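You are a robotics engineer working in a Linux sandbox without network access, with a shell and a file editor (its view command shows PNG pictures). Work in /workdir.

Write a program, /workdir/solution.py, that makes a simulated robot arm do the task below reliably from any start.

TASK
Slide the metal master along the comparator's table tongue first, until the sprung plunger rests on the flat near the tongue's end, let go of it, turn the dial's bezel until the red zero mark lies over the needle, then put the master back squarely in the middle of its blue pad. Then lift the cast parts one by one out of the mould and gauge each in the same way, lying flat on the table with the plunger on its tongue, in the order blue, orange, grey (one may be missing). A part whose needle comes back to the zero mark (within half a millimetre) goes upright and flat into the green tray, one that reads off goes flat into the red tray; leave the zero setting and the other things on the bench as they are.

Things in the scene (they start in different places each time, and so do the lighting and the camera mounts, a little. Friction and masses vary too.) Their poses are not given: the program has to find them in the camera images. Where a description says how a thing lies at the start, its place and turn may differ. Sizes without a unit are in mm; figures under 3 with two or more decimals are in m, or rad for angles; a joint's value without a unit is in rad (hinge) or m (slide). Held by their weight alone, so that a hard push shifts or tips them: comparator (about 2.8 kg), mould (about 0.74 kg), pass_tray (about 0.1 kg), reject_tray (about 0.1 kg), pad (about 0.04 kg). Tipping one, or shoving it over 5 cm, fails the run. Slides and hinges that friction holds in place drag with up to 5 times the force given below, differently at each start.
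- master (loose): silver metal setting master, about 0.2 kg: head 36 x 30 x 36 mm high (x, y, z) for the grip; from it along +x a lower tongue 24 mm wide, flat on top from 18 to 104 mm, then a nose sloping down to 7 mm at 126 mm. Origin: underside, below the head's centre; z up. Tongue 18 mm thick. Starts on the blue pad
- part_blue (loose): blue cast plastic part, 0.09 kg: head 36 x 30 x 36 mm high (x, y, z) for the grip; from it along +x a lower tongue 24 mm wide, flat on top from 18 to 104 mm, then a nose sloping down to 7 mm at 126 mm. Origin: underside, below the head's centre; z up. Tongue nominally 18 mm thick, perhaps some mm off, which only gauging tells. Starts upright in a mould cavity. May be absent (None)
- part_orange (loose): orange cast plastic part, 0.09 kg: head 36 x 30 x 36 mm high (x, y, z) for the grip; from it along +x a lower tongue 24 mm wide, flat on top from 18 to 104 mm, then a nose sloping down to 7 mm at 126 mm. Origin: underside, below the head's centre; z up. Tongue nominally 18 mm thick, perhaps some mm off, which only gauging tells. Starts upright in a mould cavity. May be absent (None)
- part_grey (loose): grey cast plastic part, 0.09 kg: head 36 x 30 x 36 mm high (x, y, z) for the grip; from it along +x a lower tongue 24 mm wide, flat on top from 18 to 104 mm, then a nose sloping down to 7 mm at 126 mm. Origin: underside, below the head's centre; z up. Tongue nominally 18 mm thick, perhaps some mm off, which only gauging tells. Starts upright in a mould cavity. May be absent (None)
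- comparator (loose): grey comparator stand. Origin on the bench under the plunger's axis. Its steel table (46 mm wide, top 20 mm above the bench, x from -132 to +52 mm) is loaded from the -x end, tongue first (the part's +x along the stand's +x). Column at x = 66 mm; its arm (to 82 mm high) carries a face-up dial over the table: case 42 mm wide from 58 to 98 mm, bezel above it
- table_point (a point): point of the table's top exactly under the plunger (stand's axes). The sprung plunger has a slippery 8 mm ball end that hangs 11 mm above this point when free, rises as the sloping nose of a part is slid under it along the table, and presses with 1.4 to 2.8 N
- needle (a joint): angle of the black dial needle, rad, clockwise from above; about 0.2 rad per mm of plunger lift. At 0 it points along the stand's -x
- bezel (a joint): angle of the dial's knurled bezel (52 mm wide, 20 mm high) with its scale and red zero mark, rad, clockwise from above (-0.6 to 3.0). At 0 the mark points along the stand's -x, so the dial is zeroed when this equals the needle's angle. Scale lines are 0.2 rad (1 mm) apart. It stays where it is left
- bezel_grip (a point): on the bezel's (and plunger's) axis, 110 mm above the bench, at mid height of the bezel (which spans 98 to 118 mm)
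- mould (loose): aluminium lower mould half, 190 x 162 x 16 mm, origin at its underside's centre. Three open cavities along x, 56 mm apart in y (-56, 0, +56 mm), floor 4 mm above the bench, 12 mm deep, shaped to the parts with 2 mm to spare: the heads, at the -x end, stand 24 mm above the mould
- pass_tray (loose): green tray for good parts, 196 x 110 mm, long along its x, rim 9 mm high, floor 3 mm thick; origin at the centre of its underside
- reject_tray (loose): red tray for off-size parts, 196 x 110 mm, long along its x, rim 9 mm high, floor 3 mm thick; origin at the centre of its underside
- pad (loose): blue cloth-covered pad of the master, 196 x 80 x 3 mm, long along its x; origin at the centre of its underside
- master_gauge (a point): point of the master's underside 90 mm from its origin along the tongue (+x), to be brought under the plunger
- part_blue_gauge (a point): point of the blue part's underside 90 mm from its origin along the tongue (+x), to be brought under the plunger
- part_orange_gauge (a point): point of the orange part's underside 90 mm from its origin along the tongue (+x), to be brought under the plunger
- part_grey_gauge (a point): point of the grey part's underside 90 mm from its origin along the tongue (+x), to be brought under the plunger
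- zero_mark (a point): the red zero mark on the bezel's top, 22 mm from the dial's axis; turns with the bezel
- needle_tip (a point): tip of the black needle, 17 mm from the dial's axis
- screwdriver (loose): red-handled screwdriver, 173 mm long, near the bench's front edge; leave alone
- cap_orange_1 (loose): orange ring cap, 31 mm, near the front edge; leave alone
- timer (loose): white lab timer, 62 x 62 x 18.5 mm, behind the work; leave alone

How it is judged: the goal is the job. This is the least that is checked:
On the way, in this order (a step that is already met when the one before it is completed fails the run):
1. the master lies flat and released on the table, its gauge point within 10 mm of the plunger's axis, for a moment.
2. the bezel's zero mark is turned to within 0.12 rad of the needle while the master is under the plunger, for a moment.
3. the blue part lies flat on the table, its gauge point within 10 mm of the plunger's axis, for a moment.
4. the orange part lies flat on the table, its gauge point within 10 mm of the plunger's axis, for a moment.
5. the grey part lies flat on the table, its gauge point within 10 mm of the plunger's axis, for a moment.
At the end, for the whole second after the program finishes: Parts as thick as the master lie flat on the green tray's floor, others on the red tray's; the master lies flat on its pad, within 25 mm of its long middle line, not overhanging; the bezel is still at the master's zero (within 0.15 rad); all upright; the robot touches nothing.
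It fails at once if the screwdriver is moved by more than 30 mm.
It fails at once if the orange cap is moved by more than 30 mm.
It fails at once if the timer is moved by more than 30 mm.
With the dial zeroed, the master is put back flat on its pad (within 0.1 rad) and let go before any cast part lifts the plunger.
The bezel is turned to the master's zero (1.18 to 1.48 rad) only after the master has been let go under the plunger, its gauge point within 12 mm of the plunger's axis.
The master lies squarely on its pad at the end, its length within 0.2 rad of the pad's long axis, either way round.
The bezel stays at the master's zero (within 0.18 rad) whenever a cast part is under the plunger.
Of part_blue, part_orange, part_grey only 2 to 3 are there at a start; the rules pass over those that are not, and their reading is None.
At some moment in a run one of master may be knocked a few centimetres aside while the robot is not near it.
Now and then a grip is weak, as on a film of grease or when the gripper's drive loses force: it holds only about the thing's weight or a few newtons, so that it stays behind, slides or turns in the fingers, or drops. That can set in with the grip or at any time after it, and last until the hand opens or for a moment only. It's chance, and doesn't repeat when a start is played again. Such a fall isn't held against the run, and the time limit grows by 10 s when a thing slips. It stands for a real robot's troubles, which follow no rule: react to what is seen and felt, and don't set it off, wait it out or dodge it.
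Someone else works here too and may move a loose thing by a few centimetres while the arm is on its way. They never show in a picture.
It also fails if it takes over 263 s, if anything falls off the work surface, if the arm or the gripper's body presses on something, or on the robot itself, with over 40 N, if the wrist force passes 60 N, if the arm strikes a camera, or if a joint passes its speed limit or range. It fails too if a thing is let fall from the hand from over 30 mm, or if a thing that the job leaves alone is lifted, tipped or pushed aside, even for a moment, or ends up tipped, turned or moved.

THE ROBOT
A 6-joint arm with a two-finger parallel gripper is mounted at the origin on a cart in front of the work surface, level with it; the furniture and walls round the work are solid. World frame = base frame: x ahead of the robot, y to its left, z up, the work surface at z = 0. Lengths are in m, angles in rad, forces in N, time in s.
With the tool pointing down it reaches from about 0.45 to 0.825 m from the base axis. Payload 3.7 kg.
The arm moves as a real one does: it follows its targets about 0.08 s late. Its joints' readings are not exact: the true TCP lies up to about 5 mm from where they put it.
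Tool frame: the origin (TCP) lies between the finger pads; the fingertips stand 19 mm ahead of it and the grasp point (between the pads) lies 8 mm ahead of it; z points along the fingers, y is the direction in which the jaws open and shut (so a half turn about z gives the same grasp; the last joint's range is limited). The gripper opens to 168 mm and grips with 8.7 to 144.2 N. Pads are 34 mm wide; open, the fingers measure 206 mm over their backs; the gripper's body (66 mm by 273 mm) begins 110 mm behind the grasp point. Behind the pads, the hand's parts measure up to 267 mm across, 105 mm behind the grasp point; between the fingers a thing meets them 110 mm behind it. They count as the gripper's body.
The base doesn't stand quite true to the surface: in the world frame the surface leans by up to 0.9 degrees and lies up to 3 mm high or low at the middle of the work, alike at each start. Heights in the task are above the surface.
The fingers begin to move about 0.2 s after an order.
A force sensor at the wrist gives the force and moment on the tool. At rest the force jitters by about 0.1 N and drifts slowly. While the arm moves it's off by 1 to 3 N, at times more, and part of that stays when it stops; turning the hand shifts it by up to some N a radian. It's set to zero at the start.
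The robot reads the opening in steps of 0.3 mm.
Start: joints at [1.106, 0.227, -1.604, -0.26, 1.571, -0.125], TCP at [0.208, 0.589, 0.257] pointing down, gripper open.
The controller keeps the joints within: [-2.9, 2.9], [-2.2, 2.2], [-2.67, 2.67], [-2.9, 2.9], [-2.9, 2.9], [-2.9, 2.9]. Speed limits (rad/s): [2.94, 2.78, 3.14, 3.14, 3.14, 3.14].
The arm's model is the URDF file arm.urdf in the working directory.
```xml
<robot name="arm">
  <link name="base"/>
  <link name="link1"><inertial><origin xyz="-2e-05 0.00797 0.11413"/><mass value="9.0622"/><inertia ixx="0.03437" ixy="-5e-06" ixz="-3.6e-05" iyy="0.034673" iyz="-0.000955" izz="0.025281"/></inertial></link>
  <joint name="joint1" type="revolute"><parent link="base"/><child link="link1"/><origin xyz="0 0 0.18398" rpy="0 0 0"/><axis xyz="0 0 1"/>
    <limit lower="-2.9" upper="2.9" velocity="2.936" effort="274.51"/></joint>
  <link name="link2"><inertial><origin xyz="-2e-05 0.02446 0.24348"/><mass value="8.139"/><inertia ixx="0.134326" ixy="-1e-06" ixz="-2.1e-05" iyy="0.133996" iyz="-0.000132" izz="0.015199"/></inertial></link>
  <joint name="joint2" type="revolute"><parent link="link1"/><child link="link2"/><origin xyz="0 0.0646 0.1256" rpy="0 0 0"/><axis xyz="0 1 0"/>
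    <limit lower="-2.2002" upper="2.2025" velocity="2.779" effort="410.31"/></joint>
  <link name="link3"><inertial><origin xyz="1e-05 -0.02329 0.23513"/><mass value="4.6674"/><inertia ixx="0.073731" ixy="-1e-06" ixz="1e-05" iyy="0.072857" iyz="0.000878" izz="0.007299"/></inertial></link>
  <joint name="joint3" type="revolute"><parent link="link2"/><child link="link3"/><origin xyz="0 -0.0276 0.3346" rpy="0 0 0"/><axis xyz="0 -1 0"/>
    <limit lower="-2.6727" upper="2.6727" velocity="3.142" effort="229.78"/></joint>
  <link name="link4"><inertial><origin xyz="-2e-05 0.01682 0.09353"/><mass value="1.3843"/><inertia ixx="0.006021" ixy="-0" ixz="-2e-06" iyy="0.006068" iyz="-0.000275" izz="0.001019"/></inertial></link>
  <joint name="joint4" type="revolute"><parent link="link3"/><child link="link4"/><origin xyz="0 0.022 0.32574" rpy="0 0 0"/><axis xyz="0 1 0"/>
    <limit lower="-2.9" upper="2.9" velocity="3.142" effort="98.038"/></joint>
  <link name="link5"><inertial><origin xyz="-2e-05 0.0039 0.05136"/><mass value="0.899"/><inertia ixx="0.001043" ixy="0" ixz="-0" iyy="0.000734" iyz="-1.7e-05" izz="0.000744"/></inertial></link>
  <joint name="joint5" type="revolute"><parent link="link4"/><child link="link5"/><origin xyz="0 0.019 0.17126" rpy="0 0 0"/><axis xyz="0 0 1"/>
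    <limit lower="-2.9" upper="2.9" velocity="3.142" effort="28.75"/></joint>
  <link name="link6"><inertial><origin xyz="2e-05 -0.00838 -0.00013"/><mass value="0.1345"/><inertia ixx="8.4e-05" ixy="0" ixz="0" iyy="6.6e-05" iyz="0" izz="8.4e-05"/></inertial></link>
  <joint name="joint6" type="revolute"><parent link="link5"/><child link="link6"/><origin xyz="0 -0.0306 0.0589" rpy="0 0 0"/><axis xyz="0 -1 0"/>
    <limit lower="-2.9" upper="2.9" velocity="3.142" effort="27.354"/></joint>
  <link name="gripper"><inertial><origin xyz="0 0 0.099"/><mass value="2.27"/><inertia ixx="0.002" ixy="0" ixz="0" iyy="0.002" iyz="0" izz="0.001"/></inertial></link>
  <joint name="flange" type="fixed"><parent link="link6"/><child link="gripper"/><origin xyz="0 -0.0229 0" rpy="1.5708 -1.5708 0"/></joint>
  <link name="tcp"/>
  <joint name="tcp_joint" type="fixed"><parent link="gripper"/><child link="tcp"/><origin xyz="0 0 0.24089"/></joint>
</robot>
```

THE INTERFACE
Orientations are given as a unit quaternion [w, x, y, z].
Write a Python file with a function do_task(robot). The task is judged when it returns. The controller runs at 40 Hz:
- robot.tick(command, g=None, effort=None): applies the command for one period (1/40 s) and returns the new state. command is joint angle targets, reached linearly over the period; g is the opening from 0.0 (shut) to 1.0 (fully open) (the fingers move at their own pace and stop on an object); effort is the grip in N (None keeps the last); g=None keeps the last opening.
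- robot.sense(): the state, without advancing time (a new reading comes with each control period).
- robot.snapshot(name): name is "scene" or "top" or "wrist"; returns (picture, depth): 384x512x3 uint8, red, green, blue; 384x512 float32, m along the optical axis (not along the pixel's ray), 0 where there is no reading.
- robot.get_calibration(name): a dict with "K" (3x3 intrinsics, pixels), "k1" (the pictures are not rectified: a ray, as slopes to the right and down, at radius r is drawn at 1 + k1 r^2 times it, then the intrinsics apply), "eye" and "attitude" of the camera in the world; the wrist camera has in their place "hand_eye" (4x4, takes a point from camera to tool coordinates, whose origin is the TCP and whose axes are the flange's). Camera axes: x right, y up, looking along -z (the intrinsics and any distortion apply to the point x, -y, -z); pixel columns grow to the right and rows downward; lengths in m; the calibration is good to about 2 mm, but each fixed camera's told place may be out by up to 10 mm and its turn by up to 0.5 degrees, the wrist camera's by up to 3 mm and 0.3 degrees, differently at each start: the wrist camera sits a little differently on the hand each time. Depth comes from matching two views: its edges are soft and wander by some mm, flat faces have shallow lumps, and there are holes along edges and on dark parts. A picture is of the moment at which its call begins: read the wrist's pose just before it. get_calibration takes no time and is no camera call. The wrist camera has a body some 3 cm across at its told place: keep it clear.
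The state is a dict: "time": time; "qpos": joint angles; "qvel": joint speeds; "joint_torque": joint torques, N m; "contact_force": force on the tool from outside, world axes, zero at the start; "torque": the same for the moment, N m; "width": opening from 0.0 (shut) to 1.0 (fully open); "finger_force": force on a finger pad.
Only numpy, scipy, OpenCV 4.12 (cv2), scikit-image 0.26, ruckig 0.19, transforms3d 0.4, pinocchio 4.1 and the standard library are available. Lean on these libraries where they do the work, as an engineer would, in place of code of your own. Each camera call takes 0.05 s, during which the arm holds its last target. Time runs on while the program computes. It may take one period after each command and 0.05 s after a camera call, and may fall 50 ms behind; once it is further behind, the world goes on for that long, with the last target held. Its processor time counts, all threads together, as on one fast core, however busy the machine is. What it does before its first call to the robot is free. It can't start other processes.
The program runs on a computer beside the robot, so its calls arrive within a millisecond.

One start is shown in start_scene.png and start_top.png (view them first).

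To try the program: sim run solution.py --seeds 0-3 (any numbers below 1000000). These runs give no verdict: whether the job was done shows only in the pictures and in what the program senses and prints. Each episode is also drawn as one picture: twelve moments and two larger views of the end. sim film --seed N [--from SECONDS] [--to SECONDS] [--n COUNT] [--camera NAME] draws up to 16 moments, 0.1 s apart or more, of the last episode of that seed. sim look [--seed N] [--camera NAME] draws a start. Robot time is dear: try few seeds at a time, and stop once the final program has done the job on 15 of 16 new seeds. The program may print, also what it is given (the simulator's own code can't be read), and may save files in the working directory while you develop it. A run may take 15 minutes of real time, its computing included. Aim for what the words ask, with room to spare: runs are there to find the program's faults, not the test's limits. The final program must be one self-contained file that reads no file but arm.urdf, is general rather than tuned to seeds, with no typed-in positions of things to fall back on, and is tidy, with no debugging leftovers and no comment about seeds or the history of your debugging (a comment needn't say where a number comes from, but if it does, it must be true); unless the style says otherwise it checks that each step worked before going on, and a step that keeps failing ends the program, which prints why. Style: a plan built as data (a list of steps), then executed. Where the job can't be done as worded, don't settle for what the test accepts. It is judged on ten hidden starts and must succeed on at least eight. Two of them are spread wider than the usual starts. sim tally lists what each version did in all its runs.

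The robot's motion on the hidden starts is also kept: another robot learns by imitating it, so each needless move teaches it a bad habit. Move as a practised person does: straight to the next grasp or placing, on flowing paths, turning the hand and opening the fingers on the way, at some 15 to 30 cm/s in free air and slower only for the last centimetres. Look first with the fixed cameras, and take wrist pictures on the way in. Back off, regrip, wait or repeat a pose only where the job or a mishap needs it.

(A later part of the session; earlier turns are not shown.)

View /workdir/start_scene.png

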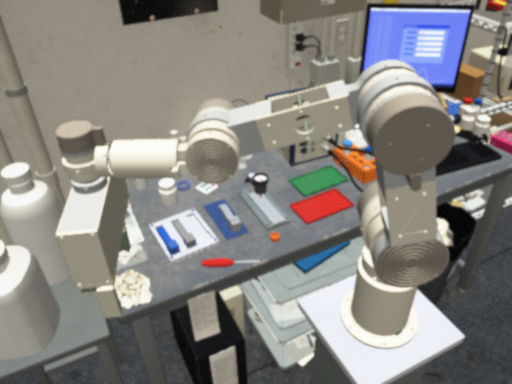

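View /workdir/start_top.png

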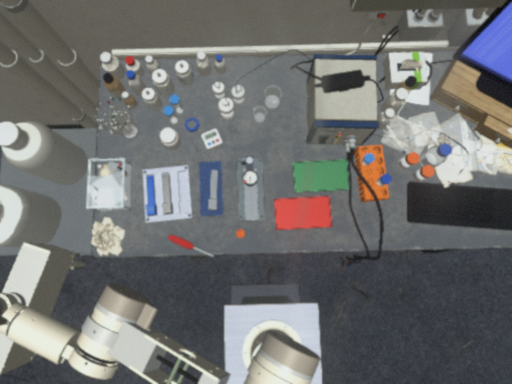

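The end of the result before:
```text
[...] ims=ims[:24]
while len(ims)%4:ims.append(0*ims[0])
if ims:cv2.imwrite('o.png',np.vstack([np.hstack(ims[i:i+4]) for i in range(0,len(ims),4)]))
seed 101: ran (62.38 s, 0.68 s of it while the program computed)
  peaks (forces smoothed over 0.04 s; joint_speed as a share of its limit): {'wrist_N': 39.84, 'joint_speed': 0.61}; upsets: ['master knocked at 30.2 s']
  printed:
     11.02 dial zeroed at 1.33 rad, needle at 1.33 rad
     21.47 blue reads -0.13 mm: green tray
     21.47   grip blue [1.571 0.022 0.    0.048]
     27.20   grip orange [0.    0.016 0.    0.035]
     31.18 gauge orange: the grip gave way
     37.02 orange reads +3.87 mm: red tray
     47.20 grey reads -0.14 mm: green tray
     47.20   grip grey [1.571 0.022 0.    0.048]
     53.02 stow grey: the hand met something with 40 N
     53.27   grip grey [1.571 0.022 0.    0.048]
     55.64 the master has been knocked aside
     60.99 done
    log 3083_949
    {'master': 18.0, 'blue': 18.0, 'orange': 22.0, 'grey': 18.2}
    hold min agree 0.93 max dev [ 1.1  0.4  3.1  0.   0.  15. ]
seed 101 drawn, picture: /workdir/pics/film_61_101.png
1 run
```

```bash
cd /workdir && python dev/lg.py 3083_949 50.5 54.5 2; python dev/lg.py 3083_949 24.5 27.3 3 >/tmp/x; cat /tmp/x;python dev/lg.py 3083_949 50.5 54.5 20 >/dev/null
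```

View /workdir/o.png

```text
50.52 [493.3   2.2  65.2] 1.59 [11.4  0.9] [4.  0.4 0.2] F [3.2 0.2 6.2] w 35.8/0.0 f 60.0
50.57 [490.3   2.1  65.3] 1.59 [11.4  0.9] [5.  0.4 0.2] F [ 2.7 -0.1  5.8] w 35.8/0.0 f 60.0
50.62 [486.6   2.1  65.4] 1.59 [11.4  0.9] [5.9 0.5 0.1] F [3.  0.2 4.5] w 35.8/0.0 f 60.0
50.67 [482.4   2.   65.5] 1.59 [11.4  0.9] [ 6.7  0.5 -0. ] F [3.1 0.2 5.1] w 35.8/0.0 f 60.0
50.72 [477.6   1.9  65.5] 1.59 [11.4  0.9] [ 7.2  0.5 -0.1] F [ 2.4 -0.2  5. ] w 35.8/0.0 f 60.0
50.77 [472.6   1.8  65.6] 1.59 [11.4  0.9] [ 7.5  0.5 -0.2] F [2.5 0.2 3.3] w 35.8/0.0 f 60.0
50.82 [467.4   1.8  66. ] 1.59 [11.4  0.9] [ 7.5  0.4 -0.6] F [ 1.  -1.1  2.7] w 35.8/0.0 f 60.0
50.87 [462.2   1.7  66.9] 1.59 [11.4  0.9] [ 7.3  0.4 -1.4] F [ 0.9 -0.7  1.8] w 35.8/0.0 f 60.0
50.92 [457.1   1.6  68.6] 1.58 [11.4  0.8] [ 6.8  0.4 -2.9] F [ 0.2 -0.  -0.4] w 35.8/0.0 f 60.0
50.97 [452.1   1.5  71.1] 1.58 [11.4  0.8] [ 6.2  0.4 -4.7] F [-0.9  0.1 -1.2] w 35.8/0.0 f 60.0
51.02 [447.6   1.5  74.6] 1.57 [11.3  0.7] [ 5.3  0.5 -6.6] F [-1.  -0.1 -1.4] w 35.8/0.0 f 60.0
51.07 [443.6   1.4  78.8] 1.55 [11.2  0.6] [ 4.2  0.5 -8.2] F [-2.   0.1 -1.8] w 35.8/0.0 f 60.0
51.12 [440.3   1.3  83.5] 1.52 [11.   0.4] [ 3.1  0.5 -9.1] F [-1.6  0.4 -2.3] w 35.8/0.0 f 60.0
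51.17 [437.9   1.   88.2] 1.49 [10.8  0.2] [ 2.1  0.6 -9. ] F [-1.5 -0.4 -2.1] w 35.8/0.0 f 60.0
51.22 [436.6   0.5  92.6] 1.44 [10.6 -0.1] [ 1.1  0.8 -8.1] F [-1.5  0.2 -1.6] w 35.8/0.0 f 60.0
51.27 [436.5  -0.3  96.5] 1.38 [10.3 -0.5] [-0.1  1.1 -6.3] F [ 0.4 -0.3  1. ] w 35.8/0.0 f 60.0
51.32 [437.6  -1.6  99.3] 1.32 [ 9.9 -0.9] [-1.9  1.7 -4.4] F [-1.6  0.2  0.2] w 35.8/0.0 f 60.0
51.37 [440.   -3.4 101.3] 1.25 [ 9.5 -1.3] [-3.7  2.5 -2.3] F [-1.6  0.6  0.2] w 35.8/0.0 f 60.0
51.42 [443.6  -5.7 102.3] 1.18 [ 9.1 -1.8] [-5.3  3.2 -0.2] F [-2.5  1.1  0.4] w 35.8/0.0 f 60.0
51.47 [448.4  -8.6 102.7] 1.11 [ 8.7 -2.3] [-6.9  4.1  1.4] F [-1.4  0.9  0.2] w 35.8/0.0 f 60.0
51.52 [454.4 -12.1 102.7] 1.03 [ 8.3 -2.8] [-8.5  5.   2.4] F [-1.8  0.7 -0.4] w 35.8/0.0 f 60.0
51.57 [461.3 -16.2 102.5] 0.96 [ 7.9 -3.3] [-10.3   5.9   2.7] F [-1.4  0.3  0.1] w 35.8/0.0 f 60.0
51.62 [469.4 -20.8 102.1] 0.88 [ 7.5 -3.8] [-12.3   6.9   2.4] F [-1.1 -0.1 -0.2] w 35.8/0.0 f 60.0
51.67 [478.4 -26.  101.7] 0.81 [ 7.  -4.3] [-14.3   7.8   1.9] F [-1.7  0.9 -1.9] w 35.8/0.0 f 60.0
51.72 [488.5 -31.7 101.2] 0.73 [ 6.6 -4.8] [-16.2   8.7   1.5] F [-1.4  0.2 -1.8] w 35.8/0.0 f 60.0
51.77 [499.7 -38.1 100.8] 0.65 [ 6.2 -5.3] [-18.    9.6   1.2] F [-1.5  0.5 -1.4] w 35.8/0.0 f 60.0
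51.82 [511.9 -44.9 100.4] 0.58 [ 5.7 -5.8] [-19.6  10.5   1. ] F [-2.7  0.4 -1.3] w 35.8/0.0 f 60.0
51.87 [525.1 -52.4  99.9] 0.50 [ 5.3 -6.3] [-21.2  11.3   1. ] F [-2.3  0.6 -1.1] w 35.8/0.0 f 60.0
51.92 [539.1 -60.2  99.5] 0.43 [ 4.9 -6.8] [-22.6  12.    0.9] F [-1.   0.2 -0.1] w 35.8/0.0 f 60.0
51.97 [553.5 -68.3  99.2] 0.35 [ 4.5 -7.3] [-23.5  12.5   0.8] F [-0.2  1.1  0.1] w 35.8/0.0 f 60.0
52.02 [568.  -76.4  98.8] 0.28 [ 4.1 -7.7] [-23.7  12.7   0.7] F [0.5 3.  0.1] w 35.8/0.0 f 60.0
52.07 [581.8 -84.2  98.5] 0.22 [ 3.8 -8.1] [-23.1  12.3   0.4] F [ 0.3  0.4 -0.9] w 35.8/0.0 f 60.0
52.12 [594.5 -91.2  98.3] 0.17 [ 3.5 -8.5] [-21.5  11.3  -0.1] F [ 0.8  0.6 -0.9] w 35.8/0.0 f 60.0
52.22 [605.3 -97.3  98.1] 0.12 [ 3.3 -8.9] [-9.1  4.  -1.8] F [ 6.5 -3.9  0.6] w 35.8/0.0 f 60.0
52.27 [ 614.  -102.3   97.6] 0.09 [ 3.2 -9.2] [-13.2   6.   -3.3] F [-2.2  0.5 -3.7] w 35.8/0.0 f 60.0
52.32 [ 620.6 -106.    96.8] 0.06 [ 3.1 -9.5] [-13.9   6.6  -2.3] F [-3.1  1.1 -2.4] w 35.8/0.0 f 60.0
52.37 [ 625.1 -108.7   95.4] 0.04 [ 3.1 -9.7] [-10.2   5.2   0.6] F [ 0.8 -0.5  0.4] w 35.8/0.0 f 60.0
52.42 [ 628.1 -110.3   93.4] 0.03 [ 3.1 -9.9] [-6.2  3.2  2.8] F [ 2.7 -1.1  1.9] w 35.8/0.0 f 60.0
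52.47 [ 629.8 -111.3   90.8] 0.02 [ 3.1 -9.9] [-3.7  1.7  3.7] F [ 2.2 -1.1  0.8] w 35.8/0.0 f 60.0
52.52 [ 630.7 -111.8   87.6] 0.02 [  3.1 -10. ] [-2.8  1.   3.8] F [ 1.7 -0.8 -1.3] w 35.8/0.0 f 60.0
52.57 [ 631.2 -112.1   84.1] 0.02 [  3.1 -10. ] [-2.4  0.7  4. ] F [ 0.8 -0.4 -1.2] w 35.8/0.0 f 60.0
52.62 [ 631.4 -112.2   80.3] 0.02 [  3.1 -10. ] [-1.2  0.6  5.4] F [-0.8  5.2 30.8] w 35.8/0.0 f 60.0
52.67 [ 631.6 -112.3   77. ] 0.02 [  3.1 -10. ] [2.  0.5 8.2] F [ 4.5  7.  32.8] w 35.8/0.0 f 60.0
52.72 [ 634.9 -111.8   85. ] 0.02 [-8.7 -9.1] [ 1.2 -0.1 -0.5] F [ 9.9  7.8 41.7] w 35.8/0.0 f 60.0
52.77 [ 635.  -111.7   85.5] 0.02 [-8.7 -9.1] [ 2.2 -0.1 -1. ] F [ 7.6  3.8 22.8] w 35.8/0.0 f 60.0
52.82 [ 635.1 -111.6   86. ] 0.02 [-8.7 -9.1] [ 1.2 -0.1 -0.8] F [1.2 1.5 4.9] w 35.8/0.0 f 60.0
52.87 [ 635.2 -111.5   86.7] 0.02 [-8.7 -9.1] [ 0.2 -0.3 -0.5] F [-0.3 -0.  -0.6] w 35.8/0.0 f 60.0
52.92 [ 635.3 -111.4   87.2] 0.02 [-8.7 -9.1] [-0.3 -0.5 -0.3] F [-0.2 -0.2 -0.1] w 35.8/0.0 f 60.0
52.97 [ 635.4 -111.3   87.5] 0.02 [-8.7 -9.1] [-0.6 -0.4 -0.5] F [-0.1 -0.2 -0.2] w 35.8/0.0 f 60.0
53.02 [ 635.4 -111.3   87.6] 0.02 [-8.7 -9.1] [-1.  -0.3 -0.9] F [-0.2  0.  -0.5] w 35.8/0.0 f 60.0
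53.07 [ 635.4 -111.3   87.7] 0.02 [-8.7 -9.1] [-1.2 -0.2 -1.1] F [-0.2  0.2 -1. ] w 35.8/0.0 f 60.0
53.12 [ 635.4 -111.3   87.8] 0.02 [-8.7 -9.1] [-1.1 -0.1 -1. ] F [-0.2  0.1 -0.9] w 35.8/0.0 f 60.0
53.17 [ 635.5 -111.3   87.8] 0.02 [-8.7 -9.1] [-0.8 -0.1 -0.8] F [ 0.2  0.1 -0.8] w 35.8/0.0 f 60.0
53.22 [ 635.5 -111.3   87.8] 0.02 [-8.7 -9.1] [-0.6 -0.1 -0.6] F [ 0.2  0.  -0.5] w 35.8/0.0 f 60.0
53.27 [ 635.5 -111.3   87.8] 0.02 [-8.7 -9.1] [-0.4 -0.  -0.4] F [ 0.1  0.  -0.9] w 35.8/0.0 f 60.0
53.37 [ 635.5 -111.3   88.2] 0.02 [-8.7 -9.1] [-0.3 -0.  -0.7] F [ 0.1 -0.1 -0.7] w 35.8/0.0 f 60.0
53.42 [ 635.5 -111.3   89. ] 0.02 [-8.7 -9.1] [-0.3  0.  -1.4] F [ 0.  -0.  -1.1] w 35.8/0.0 f 60.0
53.47 [ 635.4 -111.3   90.2] 0.02 [-8.5 -9.1] [-0.4  0.1 -2.5] F [ 0.1  0.  -1.5] w 35.8/0.0 f 60.0
53.57 [ 635.3 -111.5   91.6] 0.02 [-7.6 -9. ] [-0.2  0.3 -2. ] F [ 0.2 -0.2 -0.9] w 35.8/0.0 f 60.0
53.62 [ 635.  -111.8   92.9] 0.02 [-5.9 -9. ] [ 0.2  0.5 -2.2] F [ 0.3  0.1 -1.2] w 35.8/0.0 f 60.0
53.67 [ 634.5 -112.1   93.6] 0.02 [-3.5 -9.1] [ 0.5  0.8 -1.7] F [ 0.3 -0.3 -1.2] w 35.8/0.0 f 60.0
53.72 [ 633.9 -112.3   93.2] 0.02 [-1.2 -9.2] [ 0.8  0.9 -0. ] F [ 0.1 -0.4 -0.5] w 35.8/0.0 f 60.0
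53.77 [ 633.5 -112.5   91.8] 0.02 [ 0.5 -9.3] [1.3 0.8 2.4] F [-0.1 -0.   0.2] w 35.8/0.0 f 60.0
53.82 [ 633.2 -112.6   89.3] 0.02 [ 1.7 -9.3] [1.5 0.7 4.9] F [ 0.3 -0.2  0.7] w 35.8/0.0 f 60.0
53.87 [ 633.  -112.7   86.2] 0.02 [ 2.2 -9.4] [1.6 0.4 6.9] F [0.  0.1 0.5] w 35.8/0.0 f 60.0
53.92 [ 633.  -112.7   82.7] 0.02 [ 2.4 -9.4] [1.9 0.1 8.3] F [0.2 0.1 1.3] w 35.8/0.0 f 60.0
53.97 [ 632.9 -112.7   78.9] 0.02 [ 2.5 -9.4] [ 1.8 -0.   8.4] F [0.1 0.2 0.4] w 35.8/0.0 f 60.0
54.02 [ 632.9 -112.7   75. ] 0.01 [ 2.6 -9.4] [1.1 0.  7.5] F [-0.   0.  -0.6] w 35.8/0.0 f 60.0
54.07 [ 632.9 -112.7   71.1] 0.01 [ 2.7 -9.4] [0.4 0.1 6.3] F [ 0.2 -0.2 -0.9] w 35.8/0.0 f 60.0
54.12 [ 632.9 -112.7   67.2] 0.01 [ 2.7 -9.4] [-0.1  0.2  5.3] F [ 0.1 -0.6 -1.6] w 35.8/0.0 f 60.0
54.17 [ 632.9 -112.7   63.5] 0.01 [ 2.7 -9.4] [-0.4  0.2  4.7] F [ 0.4  0.6 -1.5] w 35.8/0.0 f 60.0
54.22 [ 632.9 -112.7   60. ] 0.01 [ 2.7 -9.4] [-0.5  0.2  4.2] F [-0.2  0.1 -1.9] w 35.8/0.0 f 60.0
54.27 [ 632.9 -112.7   57.1] 0.01 [ 2.7 -9.4] [-0.5  0.2  3.5] F [-0.5 -0.1 -1.3] w 35.8/0.0 f 60.0
54.32 [ 632.9 -112.7   54.9] 0.01 [ 2.7 -9.4] [-0.5  0.2  2.6] F [-0.2  0.  -1.1] w 35.8/0.0 f 60.0
54.37 [ 632.9 -112.7   53.2] 0.01 [ 2.7 -9.4] [-0.5  0.2  1.5] F [ 0.1 -0.3 -1.1] w 35.8/0.0 f 60.0
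54.42 [ 632.9 -112.7   52.2] 0.01 [ 2.7 -9.4] [-0.6  0.2  0.6] F [-0.  -0.  -1.4] w 35.8/0.0 f 60.0
54.47 [ 632.9 -112.7   51.7] 0.01 [ 2.7 -9.4] [-0.5  0.2 -0. ] F [-0.3  0.2 -1.3] w 35.8/0.0 f 60.0
24.52 [495.2   2.3  65.2] 1.58 [11.   1.1] [3.  0.2 0.3] F [ 3.1 -0.4  5.1] w 35.8/0.0 f 60.0
24.60 [491.4   2.3  65.3] 1.58 [11.   1.1] [4.4 0.4 0.2] F [ 3.5 -0.3  5.6] w 35.8/0.0 f 60.0
24.68 [486.1   2.2  65.4] 1.58 [11.   1.1] [5.9 0.5 0.1] F [ 3.7 -0.1  4.8] w 35.8/0.0 f 60.0
24.75 [479.6   2.1  65.5] 1.58 [11.   1.1] [ 7.   0.5 -0. ] F [2.6 0.3 5.5] w 35.8/0.0 f 60.0
24.82 [472.2   2.   65.8] 1.58 [11.   1.1] [ 7.5  0.4 -0.3] F [1.7 0.  3.6] w 35.8/0.0 f 60.0
24.90 [464.4   1.8  66.9] 1.58 [11.   1.1] [ 7.4  0.5 -1.4] F [ 1.3 -0.2  1.6] w 35.8/0.0 f 60.0
24.98 [456.9   1.3  69.4] 1.58 [11.  1.] [ 6.5  0.9 -3.4] F [-0.5 -0.2 -2. ] w 35.8/0.0 f 60.0
25.05 [450.2  -0.1  73.2] 1.55 [10.9  1. ] [ 5.2  1.9 -5.2] F [-0.9  0.6 -1.3] w 35.8/0.0 f 60.0
25.12 [445.1  -3.1  77.3] 1.49 [10.8  0.8] [ 3.5  3.5 -5.7] F [-1.6  0.9 -1. ] w 35.8/0.0 f 60.0
25.20 [442.4  -7.9  80.8] 1.40 [10.5  0.5] [ 1.8  5.4 -4.2] F [-1.1  0.4 -0.6] w 35.8/0.0 f 60.0
25.27 [442.4 -14.6  82.7] 1.28 [10.2  0. ] [-0.1  7.3 -1.2] F [-2.2  0.2  0.2] w 35.8/0.0 f 60.0
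25.35 [445.2 -22.8  83.1] 1.12 [ 9.7 -0.5] [-2.9  8.8  1.2] F [-2.2  0.2 -0.8] w 35.8/0.0 f 60.0
25.43 [450.6 -31.9  82.6] 0.96 [ 9.2 -1.2] [-5.8  9.5  2.3] F [-1.2 -1.2 -0.4] w 35.8/0.0 f 60.0
25.50 [458.  -41.2  81.6] 0.80 [ 8.7 -1.9] [-8.   9.5  2.8] F [-1.1 -0.7 -0.3] w 35.8/0.0 f 60.0
25.57 [467.  -50.4  80.5] 0.65 [ 8.1 -2.6] [-10.    9.2   2.4] F [-0.7 -1.  -0.6] w 35.8/0.0 f 60.0
25.65 [477.4 -59.1  79.2] 0.52 [ 7.6 -3.3] [-11.8   8.6   1.9] F [-0.2 -1.1 -0.7] w 35.8/0.0 f 60.0
25.73 [489.1 -67.4  77.9] 0.40 [ 7. -4.] [-13.4   8.1   1.5] F [-2.2 -0.6 -2.1] w 35.8/0.0 f 60.0
25.80 [502.1 -75.1  76.6] 0.29 [ 6.4 -4.7] [-14.8   7.6   1.4] F [-1.5  0.1  0. ] w 35.8/0.0 f 60.0
25.88 [516.4 -82.4  75.3] 0.21 [ 5.8 -5.5] [-16.1   7.1   1.3] F [-1.2 -0.6 -0.8] w 35.8/0.0 f 60.0
25.95 [531.7 -89.1  74.1] 0.14 [ 5.3 -6.2] [-17.3   6.6   1.1] F [ 0.  -0.6 -1.4] w 35.8/0.0 f 60.0
26.02 [547.6 -95.   73.1] 0.08 [ 4.7 -6.9] [-17.8   5.9   0.9] F [ 1.  -0.8 -1.8] w 35.8/0.0 f 60.0
26.10 [ 562.8 -100.    72.3] 0.05 [ 4.2 -7.5] [-17.2   5.1   0.5] F [-0.1 -0.5 -1.9] w 35.8/0.0 f 60.0
26.18 [ 576.  -103.9   71.6] 0.03 [ 3.8 -8. ] [-15.2   4.   -0. ] F [ 1.3 -0.7 -1.4] w 35.8/0.0 f 60.0
26.30 [ 586.3 -107.2   70.8] 0.02 [ 3.5 -8.5] [-10.3   2.5  -1.8] F [-1.4  0.3 -3. ] w 35.8/0.0 f 60.0
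26.38 [ 593.3 -109.9   69.4] 0.02 [ 3.3 -9. ] [-9.7  2.7  0.1] F [-0.4  0.  -1. ] w 35.8/0.0 f 60.0
26.45 [ 597.3 -111.7   66.9] 0.01 [ 3.2 -9.3] [-5.2  1.8  2.8] F [ 2.2 -0.7  0.9] w 35.8/0.0 f 60.0
26.52 [ 599.2 -112.6   63.5] 0.01 [ 3.1 -9.4] [-2.7  1.2  3.4] F [ 1.8 -0.3 -0.2] w 35.8/0.0 f 60.0
26.60 [ 599.9 -112.9   59.6] 0.01 [ 3.1 -9.5] [-2.   0.9  3. ] F [-0.1 -0.2 -1. ] w 35.8/0.0 f 60.0
26.68 [ 600.2 -113.    56. ] 0.01 [ 3.1 -9.5] [-1.6  0.7  2.7] F [ 0.3  0.2 -1.6] w 35.8/0.0 f 60.0
26.75 [ 600.3 -113.1   53.3] 0.01 [ 3.1 -9.5] [-1.2  0.6  2. ] F [ 0.4 -0.2 -1.2] w 35.8/0.0 f 60.0
26.82 [ 600.3 -113.1   51.8] 0.01 [ 3.1 -9.5] [-0.9  0.5  0.9] F [-0.3 -0.1 -1.4] w 35.8/0.0 f 60.0
26.90 [ 600.4 -113.1   51.1] 0.01 [ 3.1 -9.5] [-0.8  0.4  0. ] F [-0.3 -0.2 -1.1] w 35.8/0.0 f 60.0
26.98 [ 600.4 -113.1   50.4] 0.01 [ 3.1 -9.5] [-0.5  0.2  0.2] F [ 0.1 -0.3 -0.7] w 35.8/43.0 f 60.0
27.05 [ 600.4 -113.1   50. ] 0.01 [ 3.1 -9.5] [-0.2  0.1  0.6] F [ 0.2 -0.1 -0.8] w 35.8/43.0 f 60.0
27.12 [ 600.4 -113.1   49.5] 0.01 [ 3.1 -9.5] [ 0.1 -0.   1. ] F [-0.   0.   0.1] w 36.8/43.0 f 0.0
27.20 [ 600.4 -113.1   49.5] 0.01 [ 3.1 -9.5] [ 0.2 -0.1  0.7] F [0.2 0.1 0.2] w 41.5/43.0 f 0.0
```

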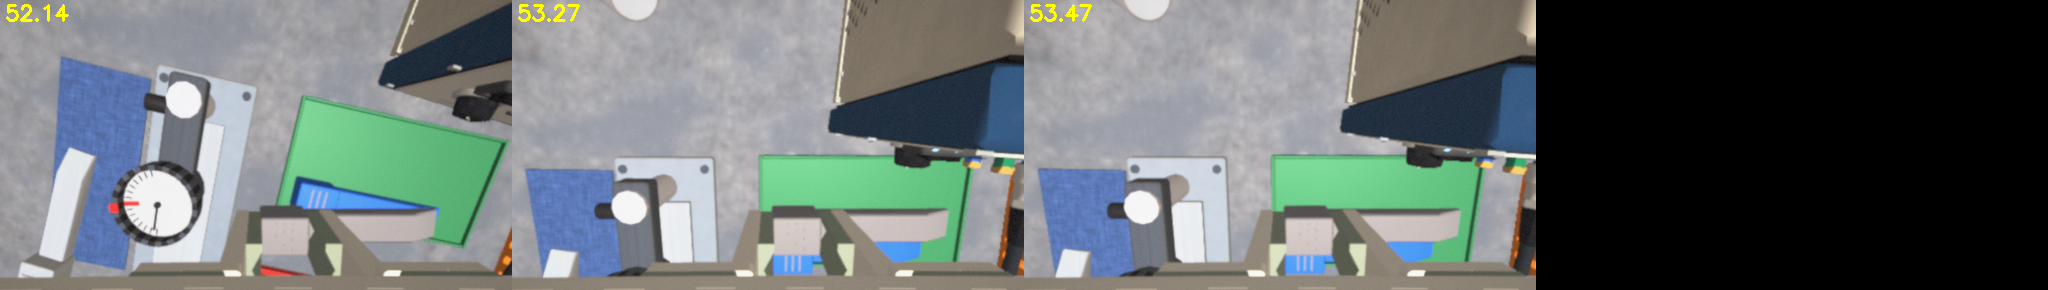

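```bash
cd /workdir && python dev/lg.py 3083_949 29.2 31.4 2;  python dev/lg.py 3083_949 42.3 44.2 2; python dev/lg.py 3083_949 1.8 3.3 2
```

```text
29.23 [428.1 162.1  81.7] 0.08 [ 4.7 -9.3] [  6.  -20.9   3.6] F [-0.4 -0.4 -0. ] w 34.9/35.0 f 0.0
29.27 [425.6 175.5  81.2] 0.09 [ 4.8 -9.3] [  5.3 -21.3   3.4] F [-1.2 -0.5 -0.1] w 34.9/35.0 f 0.0
29.32 [423.2 189.2  80.7] 0.09 [ 4.8 -9.3] [  4.9 -21.7   3.3] F [-0.8 -0.6 -0.7] w 34.9/35.0 f 0.0
29.38 [421.2 203.1  80.3] 0.09 [ 4.9 -9.3] [  4.5 -22.    3.2] F [0.2 0.1 0. ] w 34.9/35.0 f 0.0
29.43 [419.3 217.3  79.8] 0.09 [ 5.  -9.3] [  4.3 -22.3   3.3] F [ 0.3 -1.3  0.4] w 34.9/35.0 f 0.0
29.48 [417.7 231.7  79.4] 0.10 [ 5.  -9.2] [  4.2 -22.6   3.5] F [ 0.7 -1.8 -0.3] w 34.9/35.0 f 0.0
29.52 [416.4 246.4  79.1] 0.10 [ 5.1 -9.2] [  3.9 -22.8   3.5] F [ 0.4 -1.3 -0.2] w 34.9/35.0 f 0.0
29.57 [415.3 261.3  78.8] 0.10 [ 5.1 -9.2] [  3.5 -23.2   3.4] F [-0.5 -0.8 -0.5] w 34.9/35.0 f 0.0
29.62 [414.5 276.4  78.5] 0.10 [ 5.2 -9.2] [  3.1 -23.4   3.3] F [ 0.4  0.2 -0.4] w 34.9/35.0 f 0.0
29.68 [413.9 291.4  78.3] 0.11 [ 5.2 -9.2] [  2.6 -23.4   3.2] F [0.4 0.1 0.3] w 34.9/35.0 f 0.0
29.73 [413.5 306.1  78.1] 0.11 [ 5.3 -9.2] [  2.2 -22.9   3.2] F [ 0.7 -0.7  1. ] w 34.9/35.0 f 0.0
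29.77 [413.4 320.1  77.9] 0.11 [ 5.4 -9.2] [  1.8 -21.8   3.1] F [0.8 0.6 0.4] w 34.9/35.0 f 0.0
29.82 [413.4 332.8  77.8] 0.11 [ 5.4 -9.2] [  1.4 -20.    2.9] F [ 0.7  0.8 -0.8] w 34.9/35.0 f 0.0
29.88 [413.5 344.   77.7] 0.12 [ 5.4 -9.2] [  1.  -17.6   2.7] F [ 0.8  1.3 -0.7] w 34.9/35.0 f 0.0
29.98 [413.8 353.5  77.5] 0.12 [ 5.8 -8.8] [-0.2 -7.8  1.6] F [-0.9  2.5 -0.7] w 34.9/35.0 f 0.0
30.02 [414.  361.1  77. ] 0.12 [ 6.1 -8.5] [ -0.8 -10.7   1.4] F [-1.1 -1.5 -1.5] w 34.9/35.0 f 0.0
30.07 [414.2 366.7  76.1] 0.12 [ 6.4 -8.2] [  0.1 -10.1   2.7] F [ 0.9 -1.1  0.6] w 34.9/35.0 f 0.0
30.12 [414.4 370.5  74.5] 0.12 [ 6.6 -7.9] [ 1.2 -7.3  4.6] F [1.  0.9 1.4] w 34.9/35.0 f 0.0
30.18 [414.5 372.8  72.3] 0.12 [ 6.7 -7.9] [ 1.5 -4.3  5.7] F [1.1 2.4 2.4] w 34.9/35.0 f 0.0
30.23 [414.6 374.1  69.5] 0.12 [ 6.8 -7.8] [ 0.9 -2.3  6. ] F [0.  1.2 0.8] w 34.9/35.0 f 0.0
30.27 [414.6 374.9  66.3] 0.12 [ 6.8 -7.8] [ 0.5 -1.3  6. ] F [-0.2  0.2  0.4] w 34.9/35.0 f 0.0
30.32 [414.6 375.2  62.6] 0.12 [ 6.8 -7.8] [ 0.3 -0.9  6. ] F [-0.8  0.1 -0.8] w 34.9/35.0 f 0.0
30.38 [414.6 375.4  58.8] 0.12 [ 6.8 -7.8] [ 0.7 -0.6  6.4] F [ 0.3  0.2 -0. ] w 34.9/35.0 f 0.0
30.43 [414.6 375.5  55. ] 0.12 [ 6.8 -7.8] [ 1.1 -0.5  6.7] F [0.3 0.3 0.2] w 34.9/35.0 f 0.0
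30.48 [414.6 375.6  51.3] 0.12 [ 6.8 -7.8] [ 1.1 -0.5  6.4] F [-0.  -0.2  0.4] w 34.9/35.0 f 0.0
30.52 [414.6 375.6  47.9] 0.12 [ 6.8 -7.7] [ 0.9 -0.6  5.6] F [ 0.1 -0.  -0.4] w 34.9/35.0 f 0.0
30.57 [414.6 375.6  45.1] 0.12 [ 6.8 -7.7] [ 0.5 -0.7  4.4] F [ 0.4 -0.2 -0.7] w 34.9/35.0 f 0.0
30.62 [414.6 375.7  42.9] 0.12 [ 6.8 -7.7] [ 0.2 -0.8  3. ] F [ 0.1  0.5 -0. ] w 34.9/35.0 f 0.0
30.68 [414.6 375.7  41.3] 0.12 [ 6.8 -7.7] [-0.1 -0.8  1.7] F [-0.1  0.  -0.3] w 34.9/35.0 f 0.0
30.73 [414.6 375.7  40.3] 0.12 [ 6.8 -7.7] [-0.3 -0.8  0.6] F [-0.2  0.3 -0.8] w 34.9/0.0 f 0.0
30.77 [414.6 375.7  39.8] 0.12 [ 6.8 -7.7] [-0.3 -0.6 -0.1] F [ 0.  -0.3 -0.7] w 34.9/0.0 f 0.0
30.82 [414.6 375.7  39.5] 0.12 [ 6.8 -7.7] [-0.2 -0.4 -0.2] F [ 0.3 -0.1 -0.3] w 34.9/0.0 f 0.0
30.88 [414.6 375.7  39.3] 0.12 [ 6.8 -7.7] [-0.  -0.2  0. ] F [ 0.1 -0.1 -0.1] w 34.9/0.0 f 0.0
30.93 [414.6 375.7  39.2] 0.12 [ 6.8 -7.7] [ 0.2 -0.   0.3] F [ 0.2 -0.3  0.1] w 33.9/0.0 f 0.0
30.98 [414.6 375.7  39.2] 0.12 [ 6.8 -7.7] [0.2 0.1 0.4] F [-0.4  0.7 -0.3] w 29.8/0.0 f 60.0
31.02 [414.6 375.7  39.3] 0.12 [ 6.8 -7.7] [0.2 0.1 0.4] F [-0.  -0.1 -0.8] w 29.8/0.0 f 60.0
31.07 [414.6 375.7  39.9] 0.12 [ 6.8 -7.7] [ 0.2  0.1 -0.2] F [ 0.1 -0.  -0.8] w 29.8/0.0 f 60.0
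31.12 [414.6 375.7  41. ] 0.12 [ 6.8 -7.7] [ 0.2  0.1 -1.3] F [ 0.5  0.2 -0.6] w 29.8/0.0 f 60.0
31.18 [414.6 375.7  43.2] 0.12 [ 6.8 -7.7] [-0.1 -0.1 -3.3] F [ 0.6  0.3 -1.7] w 29.8/0.0 f 41.8
31.23 [414.6 375.7  44.6] 0.12 [ 6.8 -7.7] [-0.7 -0.5 -3.9] F [-0.1 -0.1 -2.6] w 29.8/0.0 f 30.8
31.27 [414.6 375.7  45.9] 0.12 [ 6.8 -7.7] [-0.9 -0.6 -3.4] F [ 0.1  0.2 -1.6] w 29.8/0.0 f 29.7
31.32 [414.6 375.7  46.9] 0.12 [ 6.8 -7.7] [-0.6 -0.4 -2.3] F [-0.5 -0.1 -0.7] w 29.8/0.0 f 29.6
31.38 [414.6 375.7  47.4] 0.12 [ 6.8 -7.7] [-0.3 -0.2 -0.9] F [-0.1  0.1 -0.6] w 29.8/0.0 f 29.6
42.33 [432.5 250.2  79.1] -0.16 [ 4.6 -5.7] [  3.5 -19.7   2.1] F [ 0.3  1.1 -0.8] w 42.2/42.0 f 0.0
42.38 [430.6 262.5  78.8] -0.12 [ 5.  -5.9] [  3.4 -19.2   2. ] F [ 0.6  0.4 -0.3] w 42.2/42.0 f 0.0
42.42 [428.8 274.1  78.5] -0.07 [ 5.3 -6. ] [  3.2 -18.2   1.8] F [ 0.3 -0.1 -1.1] w 42.2/42.0 f 0.0
42.48 [427.1 284.7  78.3] -0.03 [ 5.7 -6.2] [  2.9 -16.7   1.7] F [-0.6  0.5  0.2] w 42.2/42.0 f 0.0
42.52 [425.6 294.   78.1] 0.01 [ 6.  -6.3] [  2.5 -14.7   1.5] F [0.  1.5 0.3] w 42.2/42.0 f 0.0
42.62 [424.5 301.9  77.8] 0.04 [ 6.2 -6.6] [ 0.4 -4.6  1. ] F [-0.5  4.1  0.1] w 42.2/42.0 f 0.0
42.67 [423.6 308.2  77.4] 0.07 [ 6.4 -6.9] [ 0.2 -6.8  0.8] F [-0.6  0.1 -0.7] w 42.2/42.0 f 0.0
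42.73 [422.9 312.9  76.6] 0.08 [ 6.6 -7.2] [ 0.6 -7.7  1.6] F [ 0.1 -0.5 -0.5] w 42.2/42.0 f 0.0
42.77 [422.5 316.2  75.3] 0.10 [ 6.7 -7.5] [ 1.3 -6.3  3. ] F [ 1.1 -0.3  1.2] w 42.2/42.0 f 0.0
42.83 [422.2 318.3  73.3] 0.11 [ 6.8 -7.5] [ 1.3 -4.1  4.1] F [0.4 1.2 0.9] w 42.2/42.0 f 0.0
42.88 [422.  319.5  70.7] 0.11 [ 6.8 -7.6] [ 1.  -2.2  4.9] F [1.1 1.1 1.3] w 42.2/42.0 f 0.0
42.92 [421.9 320.2  67.5] 0.11 [ 6.8 -7.6] [ 0.6 -1.1  5.4] F [0.5 0.9 1.1] w 42.2/42.0 f 0.0
42.98 [421.9 320.5  64. ] 0.11 [ 6.8 -7.6] [ 0.6 -0.5  5.9] F [0.  0.9 0.3] w 42.2/42.0 f 0.0
43.02 [421.8 320.7  60.2] 0.12 [ 6.9 -7.6] [ 1.  -0.2  6.5] F [0.5 0.2 1. ] w 42.2/42.0 f 0.0
43.08 [421.8 320.8  56.4] 0.12 [ 6.9 -7.6] [ 1.1 -0.2  6.5] F [0.6 0.4 0.8] w 42.2/42.0 f 0.0
43.12 [421.8 320.8  52.7] 0.12 [ 6.9 -7.6] [ 0.9 -0.4  6.1] F [ 0.1 -0.1  0.3] w 42.2/42.0 f 0.0
43.17 [421.8 320.9  49.2] 0.12 [ 6.9 -7.6] [ 0.6 -0.6  5.3] F [ 0.3  0.1 -0.3] w 42.2/42.0 f 0.0
43.23 [421.8 320.9  46.1] 0.12 [ 6.9 -7.7] [ 0.3 -0.7  4.3] F [ 0.3 -0.1 -0.5] w 42.2/42.0 f 0.0
43.27 [421.8 320.9  43.7] 0.12 [ 6.9 -7.7] [-0.  -0.8  3. ] F [ 0.1 -0.1 -0. ] w 42.2/42.0 f 0.0
43.33 [421.8 320.9  41.9] 0.12 [ 6.9 -7.7] [-0.3 -0.8  1.8] F [-0.1 -0.1 -0.7] w 42.2/42.0 f 0.0
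43.38 [421.8 320.9  40.8] 0.12 [ 6.9 -7.7] [-0.5 -0.7  0.6] F [-0.2 -0.3 -1.3] w 42.2/42.0 f 0.0
43.42 [421.8 320.9  40.1] 0.12 [ 6.9 -7.7] [-0.5 -0.6 -0.1] F [-0.1 -0.5 -1.1] w 42.2/0.0 f 0.0
43.48 [421.8 320.9  39.7] 0.12 [ 6.9 -7.7] [-0.4 -0.5 -0.3] F [-0.2 -0.1 -0.7] w 42.2/0.0 f 0.0
43.52 [421.8 320.9  39.6] 0.12 [ 6.9 -7.7] [-0.2 -0.3 -0.1] F [-0.  -0.1 -0.3] w 42.2/0.0 f 0.0
43.58 [421.8 320.9  39.5] 0.12 [ 6.9 -7.7] [ 0.1 -0.   0.2] F [ 0.2  0.  -0.2] w 42.2/0.0 f 0.0
43.62 [421.8 320.9  39.4] 0.12 [ 6.9 -7.7] [0.2 0.1 0.4] F [ 0.1 -0.2 -0.3] w 38.7/0.0 f 0.0
43.67 [421.8 320.9  39.4] 0.12 [ 6.9 -7.7] [0.3 0.1 0.5] F [ 0.1 -0.1 -0.2] w 32.3/0.0 f 0.0
43.73 [421.8 320.9  39.3] 0.12 [ 6.9 -7.7] [0.3 0.1 0.5] F [ 0.3 -0.4 -1. ] w 29.8/0.0 f 60.0
43.77 [421.8 320.9  39.7] 0.12 [ 6.9 -7.7] [0.3 0.1 0.2] F [ 0.2 -0.2 -0.1] w 29.8/0.0 f 60.0
43.83 [421.8 320.9  40.5] 0.12 [ 6.9 -7.7] [ 0.3  0.1 -0.7] F [ 0. -0. -1.] w 29.8/0.0 f 60.0
43.88 [421.8 320.9  42.2] 0.12 [ 6.9 -7.7] [ 0.1  0.  -2.2] F [-0.1  0.  -1.2] w 29.8/0.0 f 60.0
43.92 [421.8 320.8  44.9] 0.12 [ 6.9 -7.7] [-0.5 -0.3 -4.6] F [-0.5  0.1 -1.5] w 29.8/0.0 f 60.0
43.98 [421.8 320.5  48.7] 0.12 [ 6.9 -7.7] [-1.3 -0.3 -7.1] F [-0.5 -0.3 -2.7] w 29.8/0.0 f 60.0
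44.02 [421.8 319.7  53.6] 0.12 [ 6.8 -7.7] [-2.   0.1 -9.4] F [-0.4 -0.2 -2.9] w 29.8/0.0 f 60.0
44.08 [421.9 318.   59.3] 0.12 [ 6.8 -7.7] [ -2.3   1.5 -10.8] F [-0.2 -0.2 -2.2] w 29.8/0.0 f 60.0
44.17 [422.  315.2  65.5] 0.11 [ 6.8 -7.7] [-0.9  2.8 -4.6] F [ 0.6 -0.3  0.5] w 29.8/0.0 f 60.0
1.84 [365.8 309.  154.6] 0.25 [0.6 0.1] [-10.2  16.4  10.5] F [1.1 0.6 0.5] w 42.2/42.0 f 0.0
1.89 [372.8 298.1 149. ] 0.23 [0.5 0.1] [-10.2  16.4  10.7] F [-0.4 -0.7  1.4] w 42.2/42.0 f 0.0
1.94 [379.9 287.3 143.3] 0.21 [0.5 0.1] [-10.2  16.3  10.7] F [0.2 0.1 0.8] w 42.2/42.0 f 0.0
2.04 [387.1 276.6 137.7] 0.18 [0.5 0.1] [-4.8  6.5  5.2] F [ 2.5 -4.7 -2.9] w 42.2/42.0 f 0.0
2.09 [394.3 265.9 132.2] 0.16 [0.5 0. ] [-8.5 11.1  7. ] F [-1.4  1.4 -1.1] w 42.2/42.0 f 0.0
2.14 [401.5 255.3 126.8] 0.14 [ 0.5 -0.1] [-10.1  15.7   9.7] F [-1.8  3.1  0.6] w 42.2/42.0 f 0.0
2.19 [408.7 244.8 121.5] 0.13 [ 0.5 -0.2] [-10.6  17.4  10.9] F [-0.8  1.7  1.9] w 42.2/42.0 f 0.0
2.24 [416.  234.4 116.4] 0.11 [ 0.6 -0.4] [-10.7  17.4  10.7] F [-1.2  0.   0.8] w 42.2/42.0 f 0.0
2.29 [423.3 224.2 111.6] 0.09 [ 0.7 -0.7] [-10.9  16.6   9.8] F [-1.1 -0.6 -0.8] w 42.2/42.0 f 0.0
2.34 [430.6 214.1 107.1] 0.08 [ 0.9 -1.1] [-10.9  16.    8.8] F [-0.1 -0.7 -0.1] w 42.2/42.0 f 0.0
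2.39 [437.9 204.1 102.8] 0.06 [ 1.1 -1.6] [-11.   15.5   8. ] F [ 0.5 -0.3  0.4] w 42.2/42.0 f 0.0
2.44 [445.2 194.2  98.9] 0.05 [ 1.4 -2.2] [-11.6  14.9   6.8] F [ 0.8 -1.  -0.4] w 42.2/42.0 f 0.0
2.49 [452.6 184.5  95.4] 0.03 [ 1.7 -2.8] [-12.2  14.6   5.7] F [-0.4 -0.3 -1.5] w 42.2/42.0 f 0.0
2.54 [459.9 174.8  92.2] 0.02 [ 2.  -3.5] [-12.4  14.5   4.9] F [ 0.6  0.4 -0.4] w 42.2/42.0 f 0.0
2.59 [467.3 165.2  89.4] 0.01 [ 2.4 -4.2] [-12.5  14.3   4.4] F [ 0.4 -0.2 -0.7] w 42.2/42.0 f 0.0
2.64 [474.6 155.9  87. ] 0.00 [ 2.7 -5. ] [-12.4  14.1   3.8] F [ 0.6 -0.6 -0.5] w 42.2/42.0 f 0.0
2.69 [481.7 146.9  84.9] -0.01 [ 3.  -5.7] [-12.1  13.6   3.2] F [1.1 0.1 0.3] w 42.2/42.0 f 0.0
2.74 [488.4 138.5  83.2] -0.01 [ 3.4 -6.4] [-11.6  12.8   2.6] F [ 0.5 -0.  -0. ] w 42.2/42.0 f 0.0
2.79 [494.5 130.9  81.7] -0.02 [ 3.7 -7. ] [-10.8  11.6   2. ] F [ 0.7  0.4 -0.4] w 42.2/42.0 f 0.0
2.84 [499.9 124.4  80.6] -0.02 [ 3.9 -7.6] [-9.6  9.9  1.5] F [ 0.5 -1.5 -0.1] w 42.2/42.0 f 0.0
2.94 [504.5 118.9  79.7] -0.02 [ 4.1 -8. ] [-4.1  2.5  0. ] F [ 3.1 -3.5 -0.2] w 42.2/42.0 f 0.0
2.99 [508.4 114.5  78.8] -0.03 [ 4.1 -8.3] [-5.8  4.1  0.3] F [-0.7 -0.1 -0.5] w 42.2/42.0 f 0.0
3.04 [511.7 111.2  77.6] -0.03 [ 4.  -8.5] [-5.9  5.   1.5] F [-1.2  0.2  0. ] w 42.2/42.0 f 0.0
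3.09 [514.1 108.9  76. ] -0.03 [ 3.8 -8.7] [-4.4  4.7  3.3] F [0.8 0.1 0.7] w 42.2/42.0 f 0.0
3.14 [515.8 107.5  73.9] -0.03 [ 3.7 -8.8] [-2.5  3.5  4.7] F [ 1.5 -0.1  0.8] w 42.2/42.0 f 0.0
3.19 [516.8 106.6  71.1] -0.03 [ 3.5 -8.8] [-1.1  2.2  5.5] F [ 0.9 -1.1  1.1] w 42.2/42.0 f 0.0
3.24 [517.3 106.2  67.9] -0.03 [ 3.5 -8.8] [-0.4  1.2  5.8] F [ 0.6 -0.8  1.1] w 42.2/42.0 f 0.0
3.29 [517.6 105.9  64.4] -0.03 [ 3.5 -8.8] [-0.1  0.8  5.9] F [ 0.1 -0.8 -0.4] w 42.2/42.0 f 0.0
```

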